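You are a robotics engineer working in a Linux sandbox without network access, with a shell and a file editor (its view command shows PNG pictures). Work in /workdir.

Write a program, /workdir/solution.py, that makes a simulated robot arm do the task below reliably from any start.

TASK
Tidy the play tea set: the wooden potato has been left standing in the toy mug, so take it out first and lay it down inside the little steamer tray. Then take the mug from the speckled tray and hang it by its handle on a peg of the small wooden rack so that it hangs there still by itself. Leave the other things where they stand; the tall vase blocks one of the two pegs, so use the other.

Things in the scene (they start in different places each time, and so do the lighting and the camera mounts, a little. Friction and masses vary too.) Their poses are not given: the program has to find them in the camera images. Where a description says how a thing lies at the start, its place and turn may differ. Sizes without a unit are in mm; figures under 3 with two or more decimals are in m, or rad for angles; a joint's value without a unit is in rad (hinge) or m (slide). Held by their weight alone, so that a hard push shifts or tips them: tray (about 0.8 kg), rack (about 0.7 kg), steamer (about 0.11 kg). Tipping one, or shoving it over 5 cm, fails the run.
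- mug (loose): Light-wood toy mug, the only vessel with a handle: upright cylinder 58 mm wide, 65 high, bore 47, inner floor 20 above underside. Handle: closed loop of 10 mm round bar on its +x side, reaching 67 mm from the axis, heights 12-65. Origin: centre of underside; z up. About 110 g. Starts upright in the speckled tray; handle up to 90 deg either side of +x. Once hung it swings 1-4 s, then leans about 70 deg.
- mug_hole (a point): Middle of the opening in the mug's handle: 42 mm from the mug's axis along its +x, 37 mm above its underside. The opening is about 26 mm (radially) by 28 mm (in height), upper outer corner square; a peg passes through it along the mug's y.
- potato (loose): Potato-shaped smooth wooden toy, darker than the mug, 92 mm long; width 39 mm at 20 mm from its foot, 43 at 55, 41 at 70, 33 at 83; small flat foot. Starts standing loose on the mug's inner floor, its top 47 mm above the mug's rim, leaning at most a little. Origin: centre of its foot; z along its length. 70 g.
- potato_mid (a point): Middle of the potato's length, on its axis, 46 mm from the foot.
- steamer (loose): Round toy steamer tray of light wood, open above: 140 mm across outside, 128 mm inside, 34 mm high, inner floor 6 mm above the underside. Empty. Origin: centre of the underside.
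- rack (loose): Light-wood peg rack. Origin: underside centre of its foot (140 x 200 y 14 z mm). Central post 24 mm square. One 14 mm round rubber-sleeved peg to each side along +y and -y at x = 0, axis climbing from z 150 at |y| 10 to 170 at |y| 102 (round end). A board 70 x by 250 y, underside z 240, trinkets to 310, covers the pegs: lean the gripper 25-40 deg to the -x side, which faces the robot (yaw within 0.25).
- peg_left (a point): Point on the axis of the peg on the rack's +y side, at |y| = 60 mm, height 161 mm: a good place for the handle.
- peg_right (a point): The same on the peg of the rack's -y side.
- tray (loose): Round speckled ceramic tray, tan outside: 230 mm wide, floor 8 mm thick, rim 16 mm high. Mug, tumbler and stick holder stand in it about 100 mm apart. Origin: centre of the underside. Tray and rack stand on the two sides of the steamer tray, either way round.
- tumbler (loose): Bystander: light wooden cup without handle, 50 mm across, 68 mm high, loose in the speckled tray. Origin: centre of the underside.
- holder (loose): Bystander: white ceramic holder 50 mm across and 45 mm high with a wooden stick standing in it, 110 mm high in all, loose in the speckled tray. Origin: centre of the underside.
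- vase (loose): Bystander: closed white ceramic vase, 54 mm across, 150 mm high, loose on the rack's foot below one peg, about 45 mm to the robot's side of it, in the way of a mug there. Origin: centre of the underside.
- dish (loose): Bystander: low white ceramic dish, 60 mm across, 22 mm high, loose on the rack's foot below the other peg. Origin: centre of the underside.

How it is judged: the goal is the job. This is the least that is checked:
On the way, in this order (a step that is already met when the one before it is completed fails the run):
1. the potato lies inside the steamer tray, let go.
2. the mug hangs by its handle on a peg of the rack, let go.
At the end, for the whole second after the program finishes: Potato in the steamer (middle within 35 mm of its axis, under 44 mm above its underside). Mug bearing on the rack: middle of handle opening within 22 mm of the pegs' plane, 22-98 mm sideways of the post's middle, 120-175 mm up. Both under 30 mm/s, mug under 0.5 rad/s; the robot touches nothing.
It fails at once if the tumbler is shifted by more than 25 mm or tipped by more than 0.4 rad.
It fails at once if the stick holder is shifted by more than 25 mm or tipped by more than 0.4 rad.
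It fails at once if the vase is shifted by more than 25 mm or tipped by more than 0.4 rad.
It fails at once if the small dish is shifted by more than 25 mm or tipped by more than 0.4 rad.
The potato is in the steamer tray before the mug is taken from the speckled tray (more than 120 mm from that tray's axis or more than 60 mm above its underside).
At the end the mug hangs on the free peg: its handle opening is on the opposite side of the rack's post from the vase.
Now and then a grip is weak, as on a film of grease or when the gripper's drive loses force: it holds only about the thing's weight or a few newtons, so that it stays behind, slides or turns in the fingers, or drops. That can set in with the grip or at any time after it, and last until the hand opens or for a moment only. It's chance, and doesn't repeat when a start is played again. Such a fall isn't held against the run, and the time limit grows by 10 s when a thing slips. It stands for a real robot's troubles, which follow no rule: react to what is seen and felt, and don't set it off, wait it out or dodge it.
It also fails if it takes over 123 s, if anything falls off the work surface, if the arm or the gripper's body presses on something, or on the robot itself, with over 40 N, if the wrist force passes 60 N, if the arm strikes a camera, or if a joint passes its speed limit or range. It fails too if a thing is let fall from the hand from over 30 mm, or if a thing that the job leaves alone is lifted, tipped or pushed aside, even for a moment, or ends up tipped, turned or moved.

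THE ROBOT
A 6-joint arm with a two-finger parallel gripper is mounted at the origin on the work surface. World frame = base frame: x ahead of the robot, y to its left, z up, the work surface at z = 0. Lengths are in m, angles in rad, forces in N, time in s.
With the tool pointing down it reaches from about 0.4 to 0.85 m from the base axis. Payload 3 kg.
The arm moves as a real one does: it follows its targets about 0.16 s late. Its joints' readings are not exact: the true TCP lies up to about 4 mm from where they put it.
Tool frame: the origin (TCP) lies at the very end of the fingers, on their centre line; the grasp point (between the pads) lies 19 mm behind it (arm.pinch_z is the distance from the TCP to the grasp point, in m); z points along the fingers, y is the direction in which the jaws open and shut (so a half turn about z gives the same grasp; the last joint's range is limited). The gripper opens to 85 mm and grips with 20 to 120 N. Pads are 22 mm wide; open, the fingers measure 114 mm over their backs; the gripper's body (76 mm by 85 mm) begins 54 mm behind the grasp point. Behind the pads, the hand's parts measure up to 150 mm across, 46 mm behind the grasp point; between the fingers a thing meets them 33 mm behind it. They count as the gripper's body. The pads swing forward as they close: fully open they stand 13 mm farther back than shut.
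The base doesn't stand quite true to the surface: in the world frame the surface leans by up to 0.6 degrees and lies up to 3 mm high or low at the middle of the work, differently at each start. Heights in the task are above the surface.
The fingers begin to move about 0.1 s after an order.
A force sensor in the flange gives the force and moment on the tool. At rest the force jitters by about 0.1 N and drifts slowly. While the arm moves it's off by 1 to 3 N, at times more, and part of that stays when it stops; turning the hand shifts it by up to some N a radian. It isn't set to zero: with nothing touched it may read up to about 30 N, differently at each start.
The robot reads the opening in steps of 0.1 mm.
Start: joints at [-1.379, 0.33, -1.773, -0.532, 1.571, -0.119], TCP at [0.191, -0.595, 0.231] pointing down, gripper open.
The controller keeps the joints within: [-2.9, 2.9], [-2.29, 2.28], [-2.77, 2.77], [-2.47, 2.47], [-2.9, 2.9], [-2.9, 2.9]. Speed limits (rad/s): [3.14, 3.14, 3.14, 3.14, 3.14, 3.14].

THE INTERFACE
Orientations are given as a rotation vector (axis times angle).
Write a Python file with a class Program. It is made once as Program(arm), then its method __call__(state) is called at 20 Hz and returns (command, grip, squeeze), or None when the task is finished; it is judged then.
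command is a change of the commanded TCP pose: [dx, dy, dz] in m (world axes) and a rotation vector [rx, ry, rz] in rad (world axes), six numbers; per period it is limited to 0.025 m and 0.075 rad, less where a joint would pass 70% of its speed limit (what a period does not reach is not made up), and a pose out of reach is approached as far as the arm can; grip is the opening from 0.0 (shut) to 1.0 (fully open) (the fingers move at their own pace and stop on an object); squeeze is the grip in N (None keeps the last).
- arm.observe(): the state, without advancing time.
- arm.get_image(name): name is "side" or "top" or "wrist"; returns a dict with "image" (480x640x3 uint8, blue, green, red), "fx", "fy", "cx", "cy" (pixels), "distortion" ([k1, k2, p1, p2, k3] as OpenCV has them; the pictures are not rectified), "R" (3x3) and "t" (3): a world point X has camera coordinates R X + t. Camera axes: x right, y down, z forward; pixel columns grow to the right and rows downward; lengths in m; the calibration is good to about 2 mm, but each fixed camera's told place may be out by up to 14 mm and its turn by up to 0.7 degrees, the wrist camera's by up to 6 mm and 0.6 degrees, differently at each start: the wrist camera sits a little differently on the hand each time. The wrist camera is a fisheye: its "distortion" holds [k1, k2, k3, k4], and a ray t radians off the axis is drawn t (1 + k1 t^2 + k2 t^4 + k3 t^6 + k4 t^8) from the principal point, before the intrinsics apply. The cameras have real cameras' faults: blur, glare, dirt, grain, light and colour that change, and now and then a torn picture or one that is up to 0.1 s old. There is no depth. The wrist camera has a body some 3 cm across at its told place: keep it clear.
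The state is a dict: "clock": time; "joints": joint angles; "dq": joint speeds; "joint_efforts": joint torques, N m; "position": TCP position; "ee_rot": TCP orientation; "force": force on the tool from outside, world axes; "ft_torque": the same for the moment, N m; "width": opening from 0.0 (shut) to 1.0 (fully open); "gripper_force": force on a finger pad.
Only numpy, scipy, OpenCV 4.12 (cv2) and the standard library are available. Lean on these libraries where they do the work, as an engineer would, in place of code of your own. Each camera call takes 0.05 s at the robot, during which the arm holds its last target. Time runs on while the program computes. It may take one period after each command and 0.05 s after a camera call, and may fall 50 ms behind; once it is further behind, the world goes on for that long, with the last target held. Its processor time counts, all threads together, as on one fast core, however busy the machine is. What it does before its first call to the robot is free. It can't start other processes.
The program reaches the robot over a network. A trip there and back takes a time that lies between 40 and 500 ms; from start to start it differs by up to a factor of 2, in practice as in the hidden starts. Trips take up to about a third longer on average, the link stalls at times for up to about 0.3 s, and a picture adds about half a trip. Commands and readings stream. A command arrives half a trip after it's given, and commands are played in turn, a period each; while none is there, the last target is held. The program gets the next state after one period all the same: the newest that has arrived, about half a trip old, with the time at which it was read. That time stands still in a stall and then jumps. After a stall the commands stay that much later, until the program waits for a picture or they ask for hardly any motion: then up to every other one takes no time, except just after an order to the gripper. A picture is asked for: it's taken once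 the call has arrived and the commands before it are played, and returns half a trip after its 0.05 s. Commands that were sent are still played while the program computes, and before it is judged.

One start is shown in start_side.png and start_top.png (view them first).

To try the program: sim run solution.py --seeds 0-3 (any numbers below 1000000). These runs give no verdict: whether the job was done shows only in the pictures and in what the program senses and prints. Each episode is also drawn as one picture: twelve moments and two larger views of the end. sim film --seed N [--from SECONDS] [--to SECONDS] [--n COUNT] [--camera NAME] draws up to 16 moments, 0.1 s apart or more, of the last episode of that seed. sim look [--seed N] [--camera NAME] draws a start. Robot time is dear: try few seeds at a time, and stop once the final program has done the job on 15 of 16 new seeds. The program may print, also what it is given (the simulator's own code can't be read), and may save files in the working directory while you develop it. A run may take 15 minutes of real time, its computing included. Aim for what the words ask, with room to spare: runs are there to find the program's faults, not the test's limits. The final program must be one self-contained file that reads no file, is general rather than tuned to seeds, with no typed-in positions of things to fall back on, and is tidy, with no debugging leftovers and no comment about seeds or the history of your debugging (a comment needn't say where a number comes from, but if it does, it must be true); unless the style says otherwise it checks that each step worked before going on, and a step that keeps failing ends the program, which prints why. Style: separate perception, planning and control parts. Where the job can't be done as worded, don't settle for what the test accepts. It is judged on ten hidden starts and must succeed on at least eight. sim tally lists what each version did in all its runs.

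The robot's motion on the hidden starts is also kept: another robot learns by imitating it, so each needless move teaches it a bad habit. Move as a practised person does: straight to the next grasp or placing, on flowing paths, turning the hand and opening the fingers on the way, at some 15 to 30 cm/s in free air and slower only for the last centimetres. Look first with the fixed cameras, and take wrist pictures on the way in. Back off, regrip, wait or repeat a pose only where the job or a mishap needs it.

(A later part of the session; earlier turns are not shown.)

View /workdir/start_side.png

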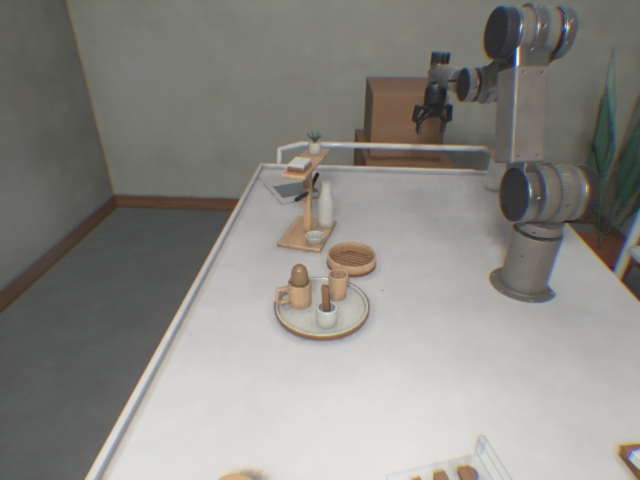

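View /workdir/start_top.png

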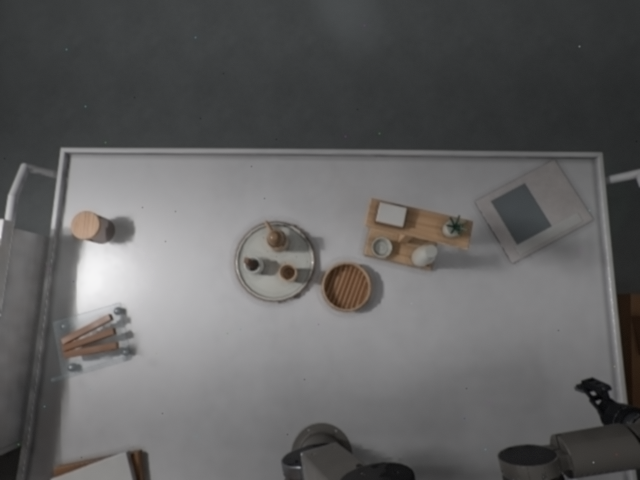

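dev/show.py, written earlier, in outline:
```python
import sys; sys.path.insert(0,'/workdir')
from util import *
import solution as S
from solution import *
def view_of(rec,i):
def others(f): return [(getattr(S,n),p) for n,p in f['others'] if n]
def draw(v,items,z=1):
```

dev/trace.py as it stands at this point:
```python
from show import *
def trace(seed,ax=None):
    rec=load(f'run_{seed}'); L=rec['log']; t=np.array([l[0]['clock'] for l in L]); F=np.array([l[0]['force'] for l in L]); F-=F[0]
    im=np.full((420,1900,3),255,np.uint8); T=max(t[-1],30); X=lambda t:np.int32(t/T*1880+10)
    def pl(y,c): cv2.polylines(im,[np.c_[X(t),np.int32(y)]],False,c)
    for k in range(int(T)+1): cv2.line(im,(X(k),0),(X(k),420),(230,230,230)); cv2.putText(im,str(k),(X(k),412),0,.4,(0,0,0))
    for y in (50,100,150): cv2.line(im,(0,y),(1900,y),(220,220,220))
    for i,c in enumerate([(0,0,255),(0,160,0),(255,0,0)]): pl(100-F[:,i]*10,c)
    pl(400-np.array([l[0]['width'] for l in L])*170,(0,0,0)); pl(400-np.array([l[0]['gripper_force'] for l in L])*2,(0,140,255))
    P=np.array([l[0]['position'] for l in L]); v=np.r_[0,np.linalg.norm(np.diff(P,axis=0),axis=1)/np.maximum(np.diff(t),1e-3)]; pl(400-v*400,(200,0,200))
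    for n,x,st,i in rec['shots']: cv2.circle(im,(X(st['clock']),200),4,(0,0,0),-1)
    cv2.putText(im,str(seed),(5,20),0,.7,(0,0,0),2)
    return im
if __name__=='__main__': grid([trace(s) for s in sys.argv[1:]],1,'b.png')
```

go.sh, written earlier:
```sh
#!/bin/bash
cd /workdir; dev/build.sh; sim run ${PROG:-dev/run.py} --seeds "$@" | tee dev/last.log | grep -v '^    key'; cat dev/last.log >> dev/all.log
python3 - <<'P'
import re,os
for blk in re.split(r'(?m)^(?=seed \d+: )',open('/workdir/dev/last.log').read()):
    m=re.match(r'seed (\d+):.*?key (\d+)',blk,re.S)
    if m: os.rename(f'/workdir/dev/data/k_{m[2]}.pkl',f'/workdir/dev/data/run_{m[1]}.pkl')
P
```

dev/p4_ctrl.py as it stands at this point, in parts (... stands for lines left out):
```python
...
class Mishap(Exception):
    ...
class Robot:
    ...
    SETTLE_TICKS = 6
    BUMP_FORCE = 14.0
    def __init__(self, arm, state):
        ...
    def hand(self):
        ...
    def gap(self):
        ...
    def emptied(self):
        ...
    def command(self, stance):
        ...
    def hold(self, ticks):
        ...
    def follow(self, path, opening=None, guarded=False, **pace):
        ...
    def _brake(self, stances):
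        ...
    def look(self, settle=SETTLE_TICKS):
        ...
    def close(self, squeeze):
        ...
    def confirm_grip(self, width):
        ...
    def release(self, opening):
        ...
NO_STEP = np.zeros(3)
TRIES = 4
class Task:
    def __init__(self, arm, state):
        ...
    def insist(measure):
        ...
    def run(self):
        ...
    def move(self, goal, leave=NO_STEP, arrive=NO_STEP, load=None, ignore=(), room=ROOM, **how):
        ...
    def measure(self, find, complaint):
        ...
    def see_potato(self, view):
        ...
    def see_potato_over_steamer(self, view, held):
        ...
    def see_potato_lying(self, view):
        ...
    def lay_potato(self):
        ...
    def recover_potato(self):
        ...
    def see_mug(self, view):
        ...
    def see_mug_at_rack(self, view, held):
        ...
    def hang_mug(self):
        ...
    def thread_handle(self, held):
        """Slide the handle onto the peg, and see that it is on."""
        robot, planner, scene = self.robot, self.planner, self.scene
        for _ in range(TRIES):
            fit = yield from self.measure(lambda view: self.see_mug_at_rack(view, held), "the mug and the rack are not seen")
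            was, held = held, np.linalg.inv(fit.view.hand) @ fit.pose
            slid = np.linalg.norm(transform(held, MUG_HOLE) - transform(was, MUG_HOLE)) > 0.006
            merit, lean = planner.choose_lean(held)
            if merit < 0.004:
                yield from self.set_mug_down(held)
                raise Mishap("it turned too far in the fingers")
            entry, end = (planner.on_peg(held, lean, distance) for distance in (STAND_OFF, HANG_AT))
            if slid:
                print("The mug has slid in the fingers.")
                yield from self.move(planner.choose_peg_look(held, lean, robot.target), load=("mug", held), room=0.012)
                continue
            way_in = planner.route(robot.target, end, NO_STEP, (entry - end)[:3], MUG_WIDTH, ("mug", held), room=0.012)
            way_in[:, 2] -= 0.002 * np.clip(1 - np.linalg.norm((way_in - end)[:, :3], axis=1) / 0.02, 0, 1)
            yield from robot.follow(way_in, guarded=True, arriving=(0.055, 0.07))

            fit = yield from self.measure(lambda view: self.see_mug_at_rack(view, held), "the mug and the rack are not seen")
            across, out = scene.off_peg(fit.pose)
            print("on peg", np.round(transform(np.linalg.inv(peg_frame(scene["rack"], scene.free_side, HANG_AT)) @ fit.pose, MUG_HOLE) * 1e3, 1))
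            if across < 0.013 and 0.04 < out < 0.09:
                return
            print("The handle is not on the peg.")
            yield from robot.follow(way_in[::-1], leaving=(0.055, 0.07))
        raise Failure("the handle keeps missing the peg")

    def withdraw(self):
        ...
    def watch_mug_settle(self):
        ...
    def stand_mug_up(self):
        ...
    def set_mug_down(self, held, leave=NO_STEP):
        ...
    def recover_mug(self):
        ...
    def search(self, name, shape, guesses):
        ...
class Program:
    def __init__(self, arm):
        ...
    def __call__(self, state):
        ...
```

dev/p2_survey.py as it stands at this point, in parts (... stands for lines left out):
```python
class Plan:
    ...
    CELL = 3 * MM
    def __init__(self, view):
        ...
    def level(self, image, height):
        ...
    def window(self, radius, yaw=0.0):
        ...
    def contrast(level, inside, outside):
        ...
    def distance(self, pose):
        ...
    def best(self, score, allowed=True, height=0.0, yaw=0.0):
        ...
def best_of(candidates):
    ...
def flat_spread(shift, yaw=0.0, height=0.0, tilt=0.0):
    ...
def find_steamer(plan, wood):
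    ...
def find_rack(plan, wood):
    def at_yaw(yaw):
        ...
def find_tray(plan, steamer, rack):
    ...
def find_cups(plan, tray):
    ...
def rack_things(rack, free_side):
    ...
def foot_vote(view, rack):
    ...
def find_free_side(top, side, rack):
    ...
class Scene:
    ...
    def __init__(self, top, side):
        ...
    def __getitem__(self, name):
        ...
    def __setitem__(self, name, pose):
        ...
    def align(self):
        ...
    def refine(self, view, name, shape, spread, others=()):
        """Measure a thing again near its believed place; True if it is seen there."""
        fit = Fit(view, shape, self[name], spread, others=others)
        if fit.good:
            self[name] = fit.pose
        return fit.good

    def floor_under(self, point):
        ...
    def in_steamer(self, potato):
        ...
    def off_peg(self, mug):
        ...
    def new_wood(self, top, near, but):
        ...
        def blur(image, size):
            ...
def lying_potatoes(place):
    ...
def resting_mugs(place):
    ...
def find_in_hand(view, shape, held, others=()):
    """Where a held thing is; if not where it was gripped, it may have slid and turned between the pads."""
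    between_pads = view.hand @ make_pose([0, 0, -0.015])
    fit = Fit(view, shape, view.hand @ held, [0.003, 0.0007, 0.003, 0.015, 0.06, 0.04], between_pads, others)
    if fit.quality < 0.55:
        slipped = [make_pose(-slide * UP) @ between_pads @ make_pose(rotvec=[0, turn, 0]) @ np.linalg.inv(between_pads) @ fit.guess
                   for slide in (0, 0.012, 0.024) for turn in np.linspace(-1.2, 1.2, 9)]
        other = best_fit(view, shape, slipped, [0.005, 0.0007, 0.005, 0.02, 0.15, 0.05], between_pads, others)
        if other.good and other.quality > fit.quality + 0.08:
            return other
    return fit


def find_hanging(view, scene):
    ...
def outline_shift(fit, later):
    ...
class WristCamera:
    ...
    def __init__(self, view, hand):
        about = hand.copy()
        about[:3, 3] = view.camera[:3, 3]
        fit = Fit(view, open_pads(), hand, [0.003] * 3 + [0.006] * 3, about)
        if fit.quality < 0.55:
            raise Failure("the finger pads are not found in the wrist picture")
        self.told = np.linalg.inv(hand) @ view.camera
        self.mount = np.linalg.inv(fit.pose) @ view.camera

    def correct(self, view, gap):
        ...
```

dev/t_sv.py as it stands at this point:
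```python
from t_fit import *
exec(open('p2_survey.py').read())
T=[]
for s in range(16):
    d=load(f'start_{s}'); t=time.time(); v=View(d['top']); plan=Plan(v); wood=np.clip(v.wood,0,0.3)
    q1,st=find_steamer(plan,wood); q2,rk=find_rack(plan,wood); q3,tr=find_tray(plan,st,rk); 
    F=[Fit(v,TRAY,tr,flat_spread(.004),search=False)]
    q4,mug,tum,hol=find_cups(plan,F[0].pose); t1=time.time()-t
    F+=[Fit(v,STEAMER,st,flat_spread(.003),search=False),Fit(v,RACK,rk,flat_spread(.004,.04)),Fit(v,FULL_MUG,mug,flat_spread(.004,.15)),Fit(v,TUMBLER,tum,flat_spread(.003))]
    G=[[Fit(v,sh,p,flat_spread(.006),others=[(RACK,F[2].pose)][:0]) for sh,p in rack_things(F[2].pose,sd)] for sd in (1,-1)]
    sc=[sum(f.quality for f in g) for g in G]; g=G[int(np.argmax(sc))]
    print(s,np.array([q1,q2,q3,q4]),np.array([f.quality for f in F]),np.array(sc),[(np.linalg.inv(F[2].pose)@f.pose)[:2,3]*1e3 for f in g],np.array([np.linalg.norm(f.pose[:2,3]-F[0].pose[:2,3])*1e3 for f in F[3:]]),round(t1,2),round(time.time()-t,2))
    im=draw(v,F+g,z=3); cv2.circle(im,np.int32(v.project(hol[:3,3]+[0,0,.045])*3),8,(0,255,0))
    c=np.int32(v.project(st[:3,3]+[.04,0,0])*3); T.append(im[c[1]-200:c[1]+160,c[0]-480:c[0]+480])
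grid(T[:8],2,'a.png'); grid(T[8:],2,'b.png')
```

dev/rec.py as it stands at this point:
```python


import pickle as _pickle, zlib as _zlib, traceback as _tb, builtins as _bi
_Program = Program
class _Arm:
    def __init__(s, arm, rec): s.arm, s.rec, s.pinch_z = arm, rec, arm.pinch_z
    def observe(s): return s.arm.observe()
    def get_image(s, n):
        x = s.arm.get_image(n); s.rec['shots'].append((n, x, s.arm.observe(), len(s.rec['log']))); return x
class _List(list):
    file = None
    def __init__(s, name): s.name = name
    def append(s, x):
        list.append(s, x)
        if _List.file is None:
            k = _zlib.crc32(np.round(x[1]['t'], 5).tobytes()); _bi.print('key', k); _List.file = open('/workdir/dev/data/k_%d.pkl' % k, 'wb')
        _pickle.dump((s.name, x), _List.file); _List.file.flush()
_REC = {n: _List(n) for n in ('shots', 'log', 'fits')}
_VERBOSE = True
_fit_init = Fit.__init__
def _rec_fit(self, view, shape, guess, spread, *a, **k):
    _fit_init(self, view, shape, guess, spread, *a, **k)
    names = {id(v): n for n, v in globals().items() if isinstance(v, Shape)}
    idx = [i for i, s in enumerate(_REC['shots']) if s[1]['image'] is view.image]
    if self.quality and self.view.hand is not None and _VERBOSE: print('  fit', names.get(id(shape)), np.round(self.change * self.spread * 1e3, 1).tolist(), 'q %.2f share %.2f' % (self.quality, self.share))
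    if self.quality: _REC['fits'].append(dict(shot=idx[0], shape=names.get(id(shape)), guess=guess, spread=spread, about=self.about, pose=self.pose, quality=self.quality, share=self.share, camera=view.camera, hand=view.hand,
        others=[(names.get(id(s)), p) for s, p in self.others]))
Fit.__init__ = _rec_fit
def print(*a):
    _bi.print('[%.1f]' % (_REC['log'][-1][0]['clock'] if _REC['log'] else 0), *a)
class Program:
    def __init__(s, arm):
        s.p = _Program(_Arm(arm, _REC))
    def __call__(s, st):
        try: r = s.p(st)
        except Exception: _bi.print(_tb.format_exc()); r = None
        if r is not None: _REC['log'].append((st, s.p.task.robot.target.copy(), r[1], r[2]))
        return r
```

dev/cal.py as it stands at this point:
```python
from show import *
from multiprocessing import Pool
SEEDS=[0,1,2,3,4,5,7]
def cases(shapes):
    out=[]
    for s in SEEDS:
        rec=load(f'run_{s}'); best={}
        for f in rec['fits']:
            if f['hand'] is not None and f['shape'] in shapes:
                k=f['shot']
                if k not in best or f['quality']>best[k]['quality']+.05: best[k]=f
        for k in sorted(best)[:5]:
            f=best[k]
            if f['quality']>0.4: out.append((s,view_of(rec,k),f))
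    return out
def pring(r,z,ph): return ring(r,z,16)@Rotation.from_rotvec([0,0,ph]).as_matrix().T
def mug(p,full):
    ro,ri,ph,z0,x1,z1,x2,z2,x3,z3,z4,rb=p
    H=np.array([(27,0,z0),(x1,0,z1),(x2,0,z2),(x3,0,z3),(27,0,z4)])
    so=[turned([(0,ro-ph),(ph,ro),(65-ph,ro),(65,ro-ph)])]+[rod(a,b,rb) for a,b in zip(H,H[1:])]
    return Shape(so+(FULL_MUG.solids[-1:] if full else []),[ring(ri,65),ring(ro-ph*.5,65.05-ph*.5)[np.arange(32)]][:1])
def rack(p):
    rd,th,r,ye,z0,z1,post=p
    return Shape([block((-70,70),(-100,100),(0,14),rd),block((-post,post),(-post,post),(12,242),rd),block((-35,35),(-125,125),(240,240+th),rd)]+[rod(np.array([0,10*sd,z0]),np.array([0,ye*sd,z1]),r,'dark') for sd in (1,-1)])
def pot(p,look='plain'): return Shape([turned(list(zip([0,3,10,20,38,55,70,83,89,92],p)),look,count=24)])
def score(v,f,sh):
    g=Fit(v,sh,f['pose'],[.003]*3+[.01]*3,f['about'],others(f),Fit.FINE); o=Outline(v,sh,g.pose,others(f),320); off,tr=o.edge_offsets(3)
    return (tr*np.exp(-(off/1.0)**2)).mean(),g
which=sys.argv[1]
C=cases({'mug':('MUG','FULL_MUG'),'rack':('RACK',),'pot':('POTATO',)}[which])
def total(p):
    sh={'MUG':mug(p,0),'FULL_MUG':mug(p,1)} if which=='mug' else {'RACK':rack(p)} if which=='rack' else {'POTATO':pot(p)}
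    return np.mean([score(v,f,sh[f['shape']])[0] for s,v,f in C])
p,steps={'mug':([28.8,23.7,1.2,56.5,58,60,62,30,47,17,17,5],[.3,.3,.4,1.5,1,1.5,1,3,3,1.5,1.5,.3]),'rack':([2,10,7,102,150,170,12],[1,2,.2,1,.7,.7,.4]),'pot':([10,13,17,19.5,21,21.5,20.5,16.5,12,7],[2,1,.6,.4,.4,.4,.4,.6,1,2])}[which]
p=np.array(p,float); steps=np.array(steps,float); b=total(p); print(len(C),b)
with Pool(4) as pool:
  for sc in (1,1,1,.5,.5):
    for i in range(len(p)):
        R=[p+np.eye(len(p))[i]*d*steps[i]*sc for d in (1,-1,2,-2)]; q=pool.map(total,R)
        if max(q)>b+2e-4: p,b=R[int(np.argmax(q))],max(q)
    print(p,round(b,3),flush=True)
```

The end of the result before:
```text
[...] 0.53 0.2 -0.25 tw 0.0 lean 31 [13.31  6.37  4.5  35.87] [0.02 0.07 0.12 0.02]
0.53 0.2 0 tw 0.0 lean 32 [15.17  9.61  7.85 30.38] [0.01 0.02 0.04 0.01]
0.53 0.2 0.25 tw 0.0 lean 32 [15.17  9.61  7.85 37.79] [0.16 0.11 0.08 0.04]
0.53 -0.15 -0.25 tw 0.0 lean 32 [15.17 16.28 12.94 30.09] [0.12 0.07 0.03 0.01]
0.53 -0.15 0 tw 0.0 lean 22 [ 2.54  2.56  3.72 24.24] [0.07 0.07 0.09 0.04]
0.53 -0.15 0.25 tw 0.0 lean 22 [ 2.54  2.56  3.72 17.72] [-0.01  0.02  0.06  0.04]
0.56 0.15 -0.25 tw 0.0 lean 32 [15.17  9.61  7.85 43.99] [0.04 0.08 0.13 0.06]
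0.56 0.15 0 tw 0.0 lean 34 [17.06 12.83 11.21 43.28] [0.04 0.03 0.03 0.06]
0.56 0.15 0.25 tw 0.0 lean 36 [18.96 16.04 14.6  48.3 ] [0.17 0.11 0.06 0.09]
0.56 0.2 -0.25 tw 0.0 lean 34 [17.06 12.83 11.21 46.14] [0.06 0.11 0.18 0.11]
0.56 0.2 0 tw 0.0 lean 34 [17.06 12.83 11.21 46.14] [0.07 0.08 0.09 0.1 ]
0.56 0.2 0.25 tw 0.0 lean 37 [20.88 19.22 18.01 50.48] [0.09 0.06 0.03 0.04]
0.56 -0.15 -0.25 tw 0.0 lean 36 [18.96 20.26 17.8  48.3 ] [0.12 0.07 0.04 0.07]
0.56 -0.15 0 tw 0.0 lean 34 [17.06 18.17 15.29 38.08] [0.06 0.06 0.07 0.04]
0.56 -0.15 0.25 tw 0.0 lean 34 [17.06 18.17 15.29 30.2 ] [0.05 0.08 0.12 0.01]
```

```bash
cd /workdir/dev; python3 - <<'E'
s=open('p4_ctrl.py').read()
s=s.replace("            if merit < 0.004:\n","            if slid and merit < 0.004:\n")
s=s.replace('''        if fit.good:
            scene["potato"] = fit.pose
        return fit.good and scene.in_steamer(fit.pose)''','''        if fit.quality < 0.3:
            return False
        scene["potato"] = fit.pose
        return scene.in_steamer(fit.pose)''')
open('p4_ctrl.py','w').write(s)
s=open('p2_survey.py').read().replace("fit.quality < 0.55:\n        slipped","fit.quality < 0.52:\n        slipped"); open('p2_survey.py','w').write(s)
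s=open('rec.py').read().replace("_VERBOSE = True","_VERBOSE = False"); open('rec.py','w').write(s)
E
cat > fits.py <<'E'
from show import *
for s in sys.argv[1:]:
    rec=load(f'run_{s}'); print(s,' | '.join(f"{f['shot']}{(f['shape'] or '?')[:3]} {f['quality']:.2f} d{np.linalg.norm((f['pose']-f['guess'])[:3,3])*1e3:.0f}" for f in rec['fits'] if f['hand'] is not None))
E
time ./go.sh 6,8,9,10,11,12 | grep -v drawn; python3 fits.py 6 8 9 10 11 12
```

```text
seed 6: ran (29.44 s, 1.43 s of it while the program computed)
  peaks (forces smoothed over 0.04 s; joint_speed as a share of its limit): {'wrist_N': 9.31, 'joint_speed': 0.5}
  printed:
    [21.1] on peg [-0.7 -0.2 -2.4]
    [23.1] shift 2.87
    [23.8] shift 2.33
    [24.4] shift 2.19
    [25.0] shift 1.68
    [25.6] shift 1.03
    [26.2] shift 0.35
    [26.8] shift 0.6
    [26.8] Done: the potato lies in the steamer and the mug hangs on the free peg.
seed 8: ran (30.84 s, 1.22 s of it while the program computed)
  peaks (forces smoothed over 0.04 s; joint_speed as a share of its limit): {'wrist_N': 9.78, 'joint_speed': 0.55}
  printed:
    [21.5] on peg [-1.6 -0.9 -1.2]
    [23.5] shift 2.31
    [24.1] shift 4.12
    [24.8] shift 2.29
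    [25.4] shift 2.75
    [26.1] shift 3.38
    [26.7] shift 1.18
    [27.4] shift 0.08
    [28.1] shift 0.7
    [28.1] Done: the potato lies in the steamer and the mug hangs on the free peg.
seed 9: ran (31.77 s, 1.58 s of it while the program computed)
  peaks (forces smoothed over 0.04 s; joint_speed as a share of its limit): {'wrist_N': 9.44, 'joint_speed': 0.53}
  printed:
    [24.2] on peg [ 0.6  1.  -4.5]
    [26.3] shift 2.93
    [26.9] shift 1.89
    [27.5] shift 1.46
    [28.0] shift 2.18
    [28.6] shift 0.78
    [29.3] shift 0.75
    [29.3] Done: the potato lies in the steamer and the mug hangs on the free peg.
seed 10: ran (31.26 s, 1.12 s of it while the program computed)
  peaks (forces smoothed over 0.04 s; joint_speed as a share of its limit): {'wrist_N': 9.4, 'joint_speed': 0.54}
  printed:
    [21.7] on peg [-0.4  2.  -3.3]
    [23.8] shift 2.68
    [24.6] shift 2.89
    [25.3] shift 2.11
    [26.0] shift 1.08
    [26.8] shift 1.19
    [27.6] shift 0.73
    [28.4] shift 0.35
    [28.4] Done: the potato lies in the steamer and the mug hangs on the free peg.
seed 11: ran (30.82 s, 1.3 s of it while the program computed)
  peaks (forces smoothed over 0.04 s; joint_speed as a share of its limit): {'wrist_N': 10.09, 'joint_speed': 0.54}
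  printed:
    [22.1] on peg [ 1.3 -0.2 -1.6]
    [24.1] shift 3.03
    [24.8] shift 2.65
    [25.4] shift 1.05
    [26.1] shift 1.5
    [26.8] shift 1.22
    [27.4] shift 0.41
    [28.1] shift 0.16
    [28.1] Done: the potato lies in the steamer and the mug hangs on the free peg.
seed 12: ran (28.19 s, 1.32 s of it while the program computed)
  peaks (forces smoothed over 0.04 s; joint_speed as a share of its limit): {'wrist_N': 8.85, 'joint_speed': 0.53}
  printed:
    [21.5] on peg [ 1.9 -1.1 -3.1]
    [23.4] shift 3.03
    [23.9] shift 1.17
    [24.6] shift 1.82
    [25.2] shift 0.12
    [25.7] shift 0.39
    [25.7] Done: the potato lies in the steamer and the mug hangs on the free peg.
6 run
6 3FUL 0.74 d6 | 3POT 0.89 d0 | 4POT 0.71 d2 | 4STE 0.55 d11 | 5POT 0.48 d9 | 6MUG 0.84 d2 | 6HOL 0.29 d3 | 6TUM 0.42 d3 | 7MUG 0.71 d1 | 7RAC 0.83 d1 | 8MUG 0.76 d0 | 8RAC 0.83 d2 | 9MUG 0.71 d19 | 10MUG 0.50 d11 | 11MUG 0.60 d4 | 12MUG 0.65 d2 | 13MUG 0.60 d0 | 14MUG 0.39 d0 | 15MUG 0.47 d0
8 3FUL 0.70 d6 | 3POT 0.64 d0 | 4POT 0.69 d3 | 4STE 0.71 d2 | 5POT 0.58 d10 | 6MUG 0.83 d1 | 6HOL 0.51 d5 | 6TUM 0.49 d3 | 7MUG 0.73 d1 | 7RAC 0.92 d3 | 8MUG 0.67 d0 | 8RAC 0.84 d1 | 9MUG 0.55 d16 | 10MUG 0.57 d5 | 11MUG 0.45 d2 | 12MUG 0.38 d1 | 13MUG 0.36 d0 | 14MUG 0.35 d0 | 15MUG 0.39 d0 | 16MUG 0.38 d0
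9 3FUL 0.75 d15 | 3POT 0.84 d0 | 4POT 0.75 d3 | 4STE 0.85 d4 | 5POT 0.65 d6 | 6MUG 0.86 d3 | 6HOL 0.48 d2 | 6TUM 0.40 d10 | 7MUG 0.67 d2 | 7RAC 0.81 d7 | 8MUG 0.51 d2 | 8MUG 0.39 d7 | 8MUG 0.40 d3 | 8MUG 0.56 d4 | 8MUG 0.45 d2 | 8RAC 0.86 d1 | 9MUG 0.54 d11 | 10MUG 0.57 d10 | 11MUG 0.68 d2 | 12MUG 0.60 d3 | 13MUG 0.43 d0 | 14MUG 0.46 d0
10 3FUL 0.74 d7 | 3POT 0.91 d1 | 4POT 0.73 d6 | 4STE 0.82 d1 | 5POT 0.33 d10 | 6MUG 0.86 d2 | 6HOL 0.34 d9 | 6TUM 0.71 d3 | 7MUG 0.68 d1 | 7RAC 0.88 d7 | 8MUG 0.78 d0 | 8RAC 0.81 d3 | 9MUG 0.49 d6 | 10MUG 0.57 d6 | 11MUG 0.49 d2 | 12MUG 0.55 d3 | 13MUG 0.58 d1 | 14MUG 0.63 d0 | 15MUG 0.59 d0
11 3FUL 0.60 d17 | 3POT 0.48 d0 | 4POT 0.75 d6 | 4STE 0.51 d5 | 5POT 0.30 d4 | 6MUG 0.85 d1 | 6HOL 0.33 d4 | 6TUM 0.56 d4 | 7MUG 0.74 d2 | 7RAC 0.87 d7 | 8MUG 0.62 d0 | 8RAC 0.91 d1 | 9MUG 0.60 d15 | 10MUG 0.74 d12 | 11MUG 0.69 d3 | 12MUG 0.75 d1 | 13MUG 0.62 d1 | 14MUG 0.78 d0 | 15MUG 0.76 d0
12 3FUL 0.73 d6 | 3POT 0.82 d1 | 4POT 0.75 d13 | 4STE 0.58 d5 | 5POT 0.72 d5 | 6MUG 0.85 d3 | 6HOL 0.54 d6 | 6TUM 0.45 d5 | 7MUG 0.73 d1 | 7RAC 0.86 d9 | 8MUG 0.69 d1 | 8RAC 0.89 d1 | 9MUG 0.79 d11 | 10MUG 0.81 d8 | 11MUG 0.88 d2 | 12MUG 0.83 d3 | 13MUG 0.88 d0

real	1m58.627s
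user	0m0.097s
sys	0m0.008s
```

```bash
cd /workdir/dev; python3 -c "
from show import *
T=[]
for s,i in ((10,5),(11,5),(6,5),(8,13),(10,9),(9,13),(12,4),(11,3),(9,8)):
    T+=sheet(s,[i],out=None)
grid(T,3,'a.png')"; python3 trace.py 6 8 9 10 11 12
```

View /workdir/pics/a.png

View /workdir/pics/b.png

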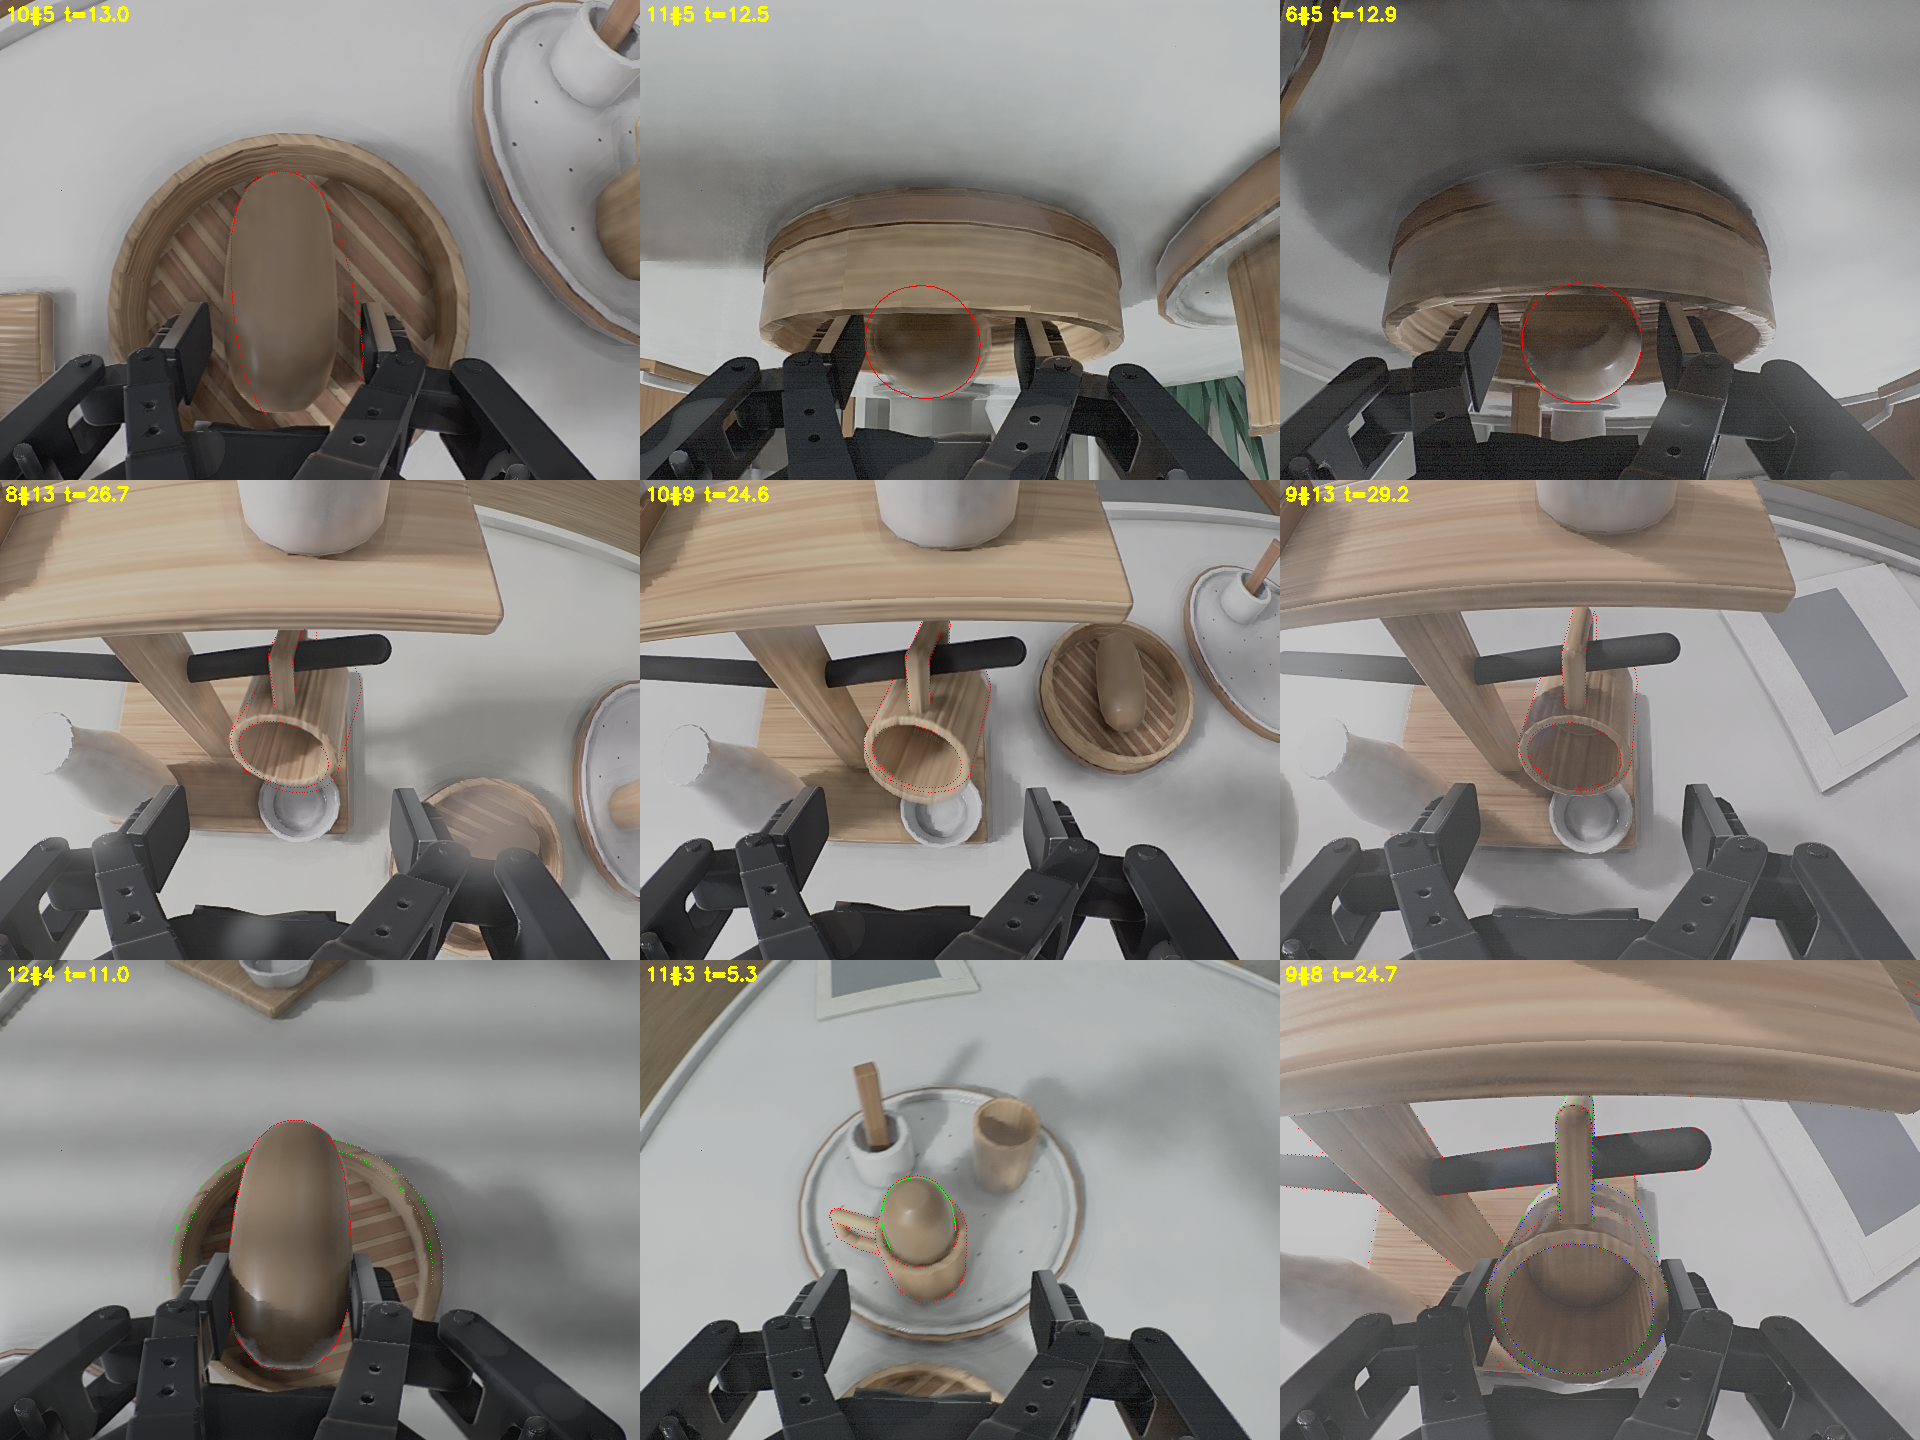

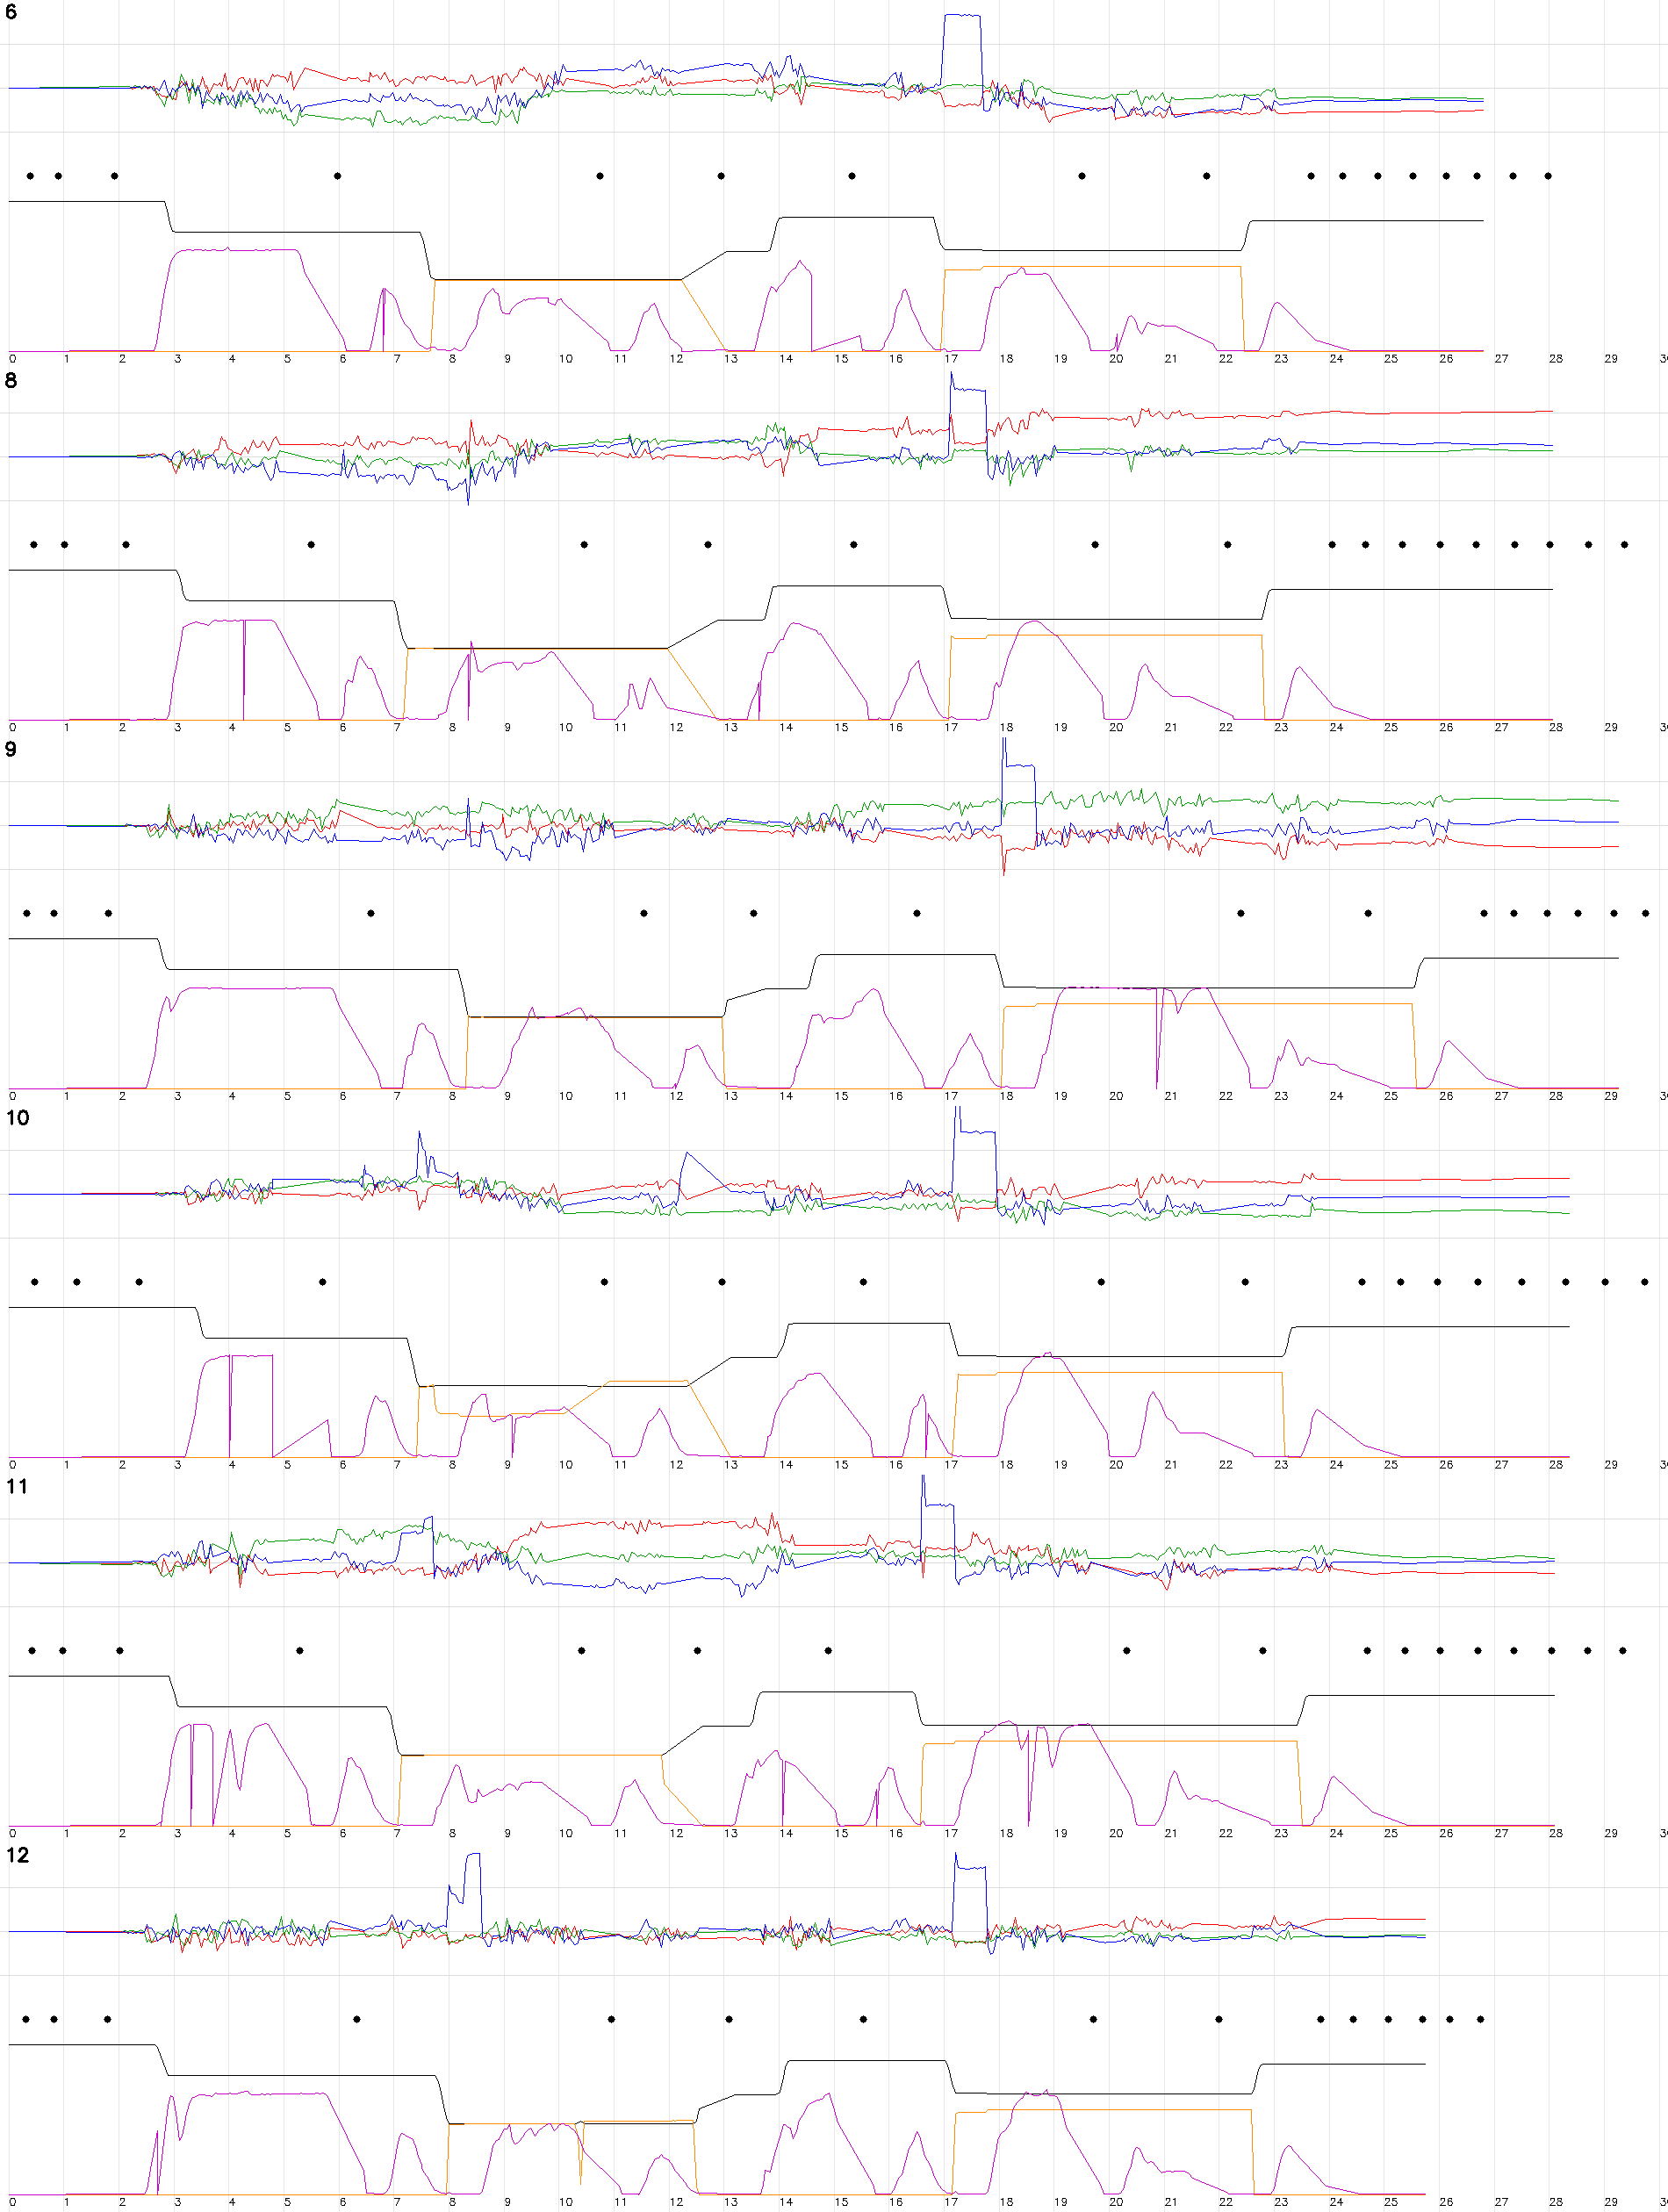

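```bash
cd /workdir/dev; cat > t_chk.py <<'E'
from show import *
def lying(view,potato,steamer):
    eye=view.camera[:3,3]-steamer[:3,3]
    wall=(WALL,make_pose(steamer[:3,3],np.arctan2(eye[1],eye[0])*UP))
    about=make_pose(transform(potato,POTATO_MIDDLE))
    guesses=[make_pose([x,y,0])@potato for x,y in product((-.003,0,.003),repeat=2)]
    return best_fit(view,POTATO,guesses,[.002,.002,.002,.04,.04,.04],about,[wall])
WALL=Shape([block((62,70),(-35,35),(0,35))])
def hanging(view,rack,side):
    peg = make_pose(peg_frame(rack, side, HANG_AT)[:3, 3], heading(rack) * UP)
    guesses=[peg@make_pose(rotvec=[0,0,yaw])@make_pose(rotvec=[0,-lean,0])@make_pose([-0.048,0,-0.045]) for lean in (.85,1.05,1.25,1.45) for yaw in (-.15,0,.15)]
    return best_fit(view,MUG,guesses,[0.0015,0.005,0.0015,0.05,0.1,0.08],peg,[(RACK,rack)])
import time
for s in (2,3,4,5,6,8,9,10,11,12):
    rec=load(f'run_{s}'); F=rec['fits']; f=[f for f in F if f['shot']==5][0]; st=[f for f in F if f['shape']=='STEAMER'][-1]['pose']; v=view_of(rec,5)
    m=make_pose(transform(f['guess'],POTATO_MIDDLE)); t=time.time(); g=lying(v,f['guess'],st); t=time.time()-t
    neg=[lying(v,m@x@np.linalg.inv(m)@f['guess'],st).quality for x in (make_pose(rotvec=1.2*UP),make_pose([.02,.02,0]),make_pose([-.02,.02,0]))]
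    rk=[f for f in F if f['shape']=='RACK'][-1]; side=1 if transform(np.linalg.inv(rk['pose']),rk['hand'][:3,3])[1]>0 else -1
    t2=time.time(); H=[hanging(view_of(rec,i),rk['pose'],side) for i in range(rk['shot']+1,rk['shot']+5)]; t2=(time.time()-t2)/4
    v=view_of(rec,rk['shot']+1); ng=[hanging(v,rk['pose'],-side),hanging(view_of(rec,rk['shot']-1),rk['pose'],side)]
    print(s,'lying %.2f'%g.quality,(g.pose-f['guess'])[:3,3]*1e3,'neg',np.array(neg),'| hang',np.array([h.quality for h in H]),np.array([np.degrees(np.arccos(h.pose[2,2])) for h in H]).round(),'neg',np.array([n.quality for n in ng]),round(t,2),round(t2,2))
E
export OMP_NUM_THREADS=1 OPENBLAS_NUM_THREADS=1; python3 t_chk.py
python3 - <<'E'
s=open('cal.py').read()
s=s.replace("SEEDS=[0,1,2,3,4,5,7]","SEEDS=[2,3,4,5,6,8,9,10,11,12]").replace("f['quality']>0.4","f['quality']>0.2").replace("'pot':('POTATO',)}","'pot':('POTATO',),'tum':('TUMBLER',),'hol':('HOLDER',)}")
s=s.replace("else {'POTATO':pot(p)}","else {'TUMBLER':Shape([turned([(0,p[0]),(p[3],p[1])])],[ring(p[2],p[3])])} if which=='tum' else {'HOLDER':Shape([turned([(0,p[0]),(p[3],p[1])],'plain'),turned([(40,p[4]),(110,p[4])],count=16)],[ring(p[2],p[3])])} if which=='hol' else {'POTATO':pot(p)}")
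s=s.replace("p,steps={","p,steps={'tum':([25,25,21.5,68],[.7,.5,.5,1]),'hol':([25,25,20.5,45,8],[.7,.5,.5,1,.6]),").replace("[.003]*3+[.01]*3,f['about'],others(f),Fit.FINE","flat_spread(.003,0,.001),f['about'],others(f)")
open('cal2.py','w').write(s)
E
python3 cal2.py tum; python3 cal2.py hol
```

```text
2 lying 0.36 [-0.32  5.45 -1.7 ] neg [0.07 0.12 0.17] | hang [0.7  0.7  0.69 0.71] [62. 66. 62. 62.] neg [0.2  0.11] 0.28 0.32
3 lying 0.56 [-1.4  -2.89 -2.15] neg [0.22 0.35 0.2 ] | hang [0.69 0.68 0.66 0.67] [57. 59. 62. 63.] neg [0.21 0.13] 0.23 0.29
4 lying 0.54 [4.41 0.03 0.21] neg [0.57 0.27 0.25] | hang [0.66 0.68 0.65 0.67] [50. 64. 58. 62.] neg [0.18 0.18] 0.19 0.31
5 lying 0.61 [-0.59 -3.24 -4.22] neg [0.19 0.27 0.2 ] | hang [0.71 0.72 0.81 0.79] [57. 62. 65. 64.] neg [0.17 0.17] 0.23 0.3
6 lying 0.74 [-1.8   1.35 -3.22] neg [0.5  0.29 0.35] | hang [0.69 0.66 0.65 0.69] [53. 70. 67. 63.] neg [0.09 0.2 ] 0.21 0.28
8 lying 0.55 [0.48 4.8  8.67] neg [0.14 0.25 0.06] | hang [0.61 0.6  0.53 0.63] [52. 61. 62. 58.] neg [0.16 0.13] 0.21 0.27
9 lying 0.61 [-4.92 -3.97  1.07] neg [0.18 0.24 0.19] | hang [0.56 0.59 0.7  0.71] [60. 68. 68. 65.] neg [0.12 0.14] 0.18 0.3
10 lying 0.65 [ 4.83  1.69 -0.41] neg [0.19 0.2  0.09] | hang [0.62 0.57 0.62 0.65] [57. 61. 64. 64.] neg [0.15 0.19] 0.2 0.28
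11 lying 0.51 [ 0.82  0.03 -1.59] neg [0.54 0.22 0.24] | hang [0.68 0.76 0.79 0.76] [55. 64. 63. 62.] neg [0.12 0.17] 0.17 0.28
12 lying 0.76 [ 0.25 -3.12 -3.69] neg [0.21 0.29 0.11] | hang [0.78 0.8  0.89 0.87] [60. 66. 65. 63.] neg [0.17 0.14] 0.25 0.32
10 0.4269497038742437
[23.6 25.  21.5 66. ] 0.579
[22.9 25.  21.5 66. ] 0.631
[22.9 25.  21.5 66. ] 0.631
[22.9  25.25 21.5  65.5 ] 0.642
[22.9  25.25 21.5  65.5 ] 0.642
10 0.3577573389640908
[25.  25.  19.5 44.   7.4] 0.389
[25.  25.  19.5 44.   7.4] 0.389
[25.  25.  19.5 44.   7.4] 0.389
[25.   24.75 19.5  43.5   8.  ] 0.413
[25.   24.75 19.5  43.5   8.  ] 0.413
```

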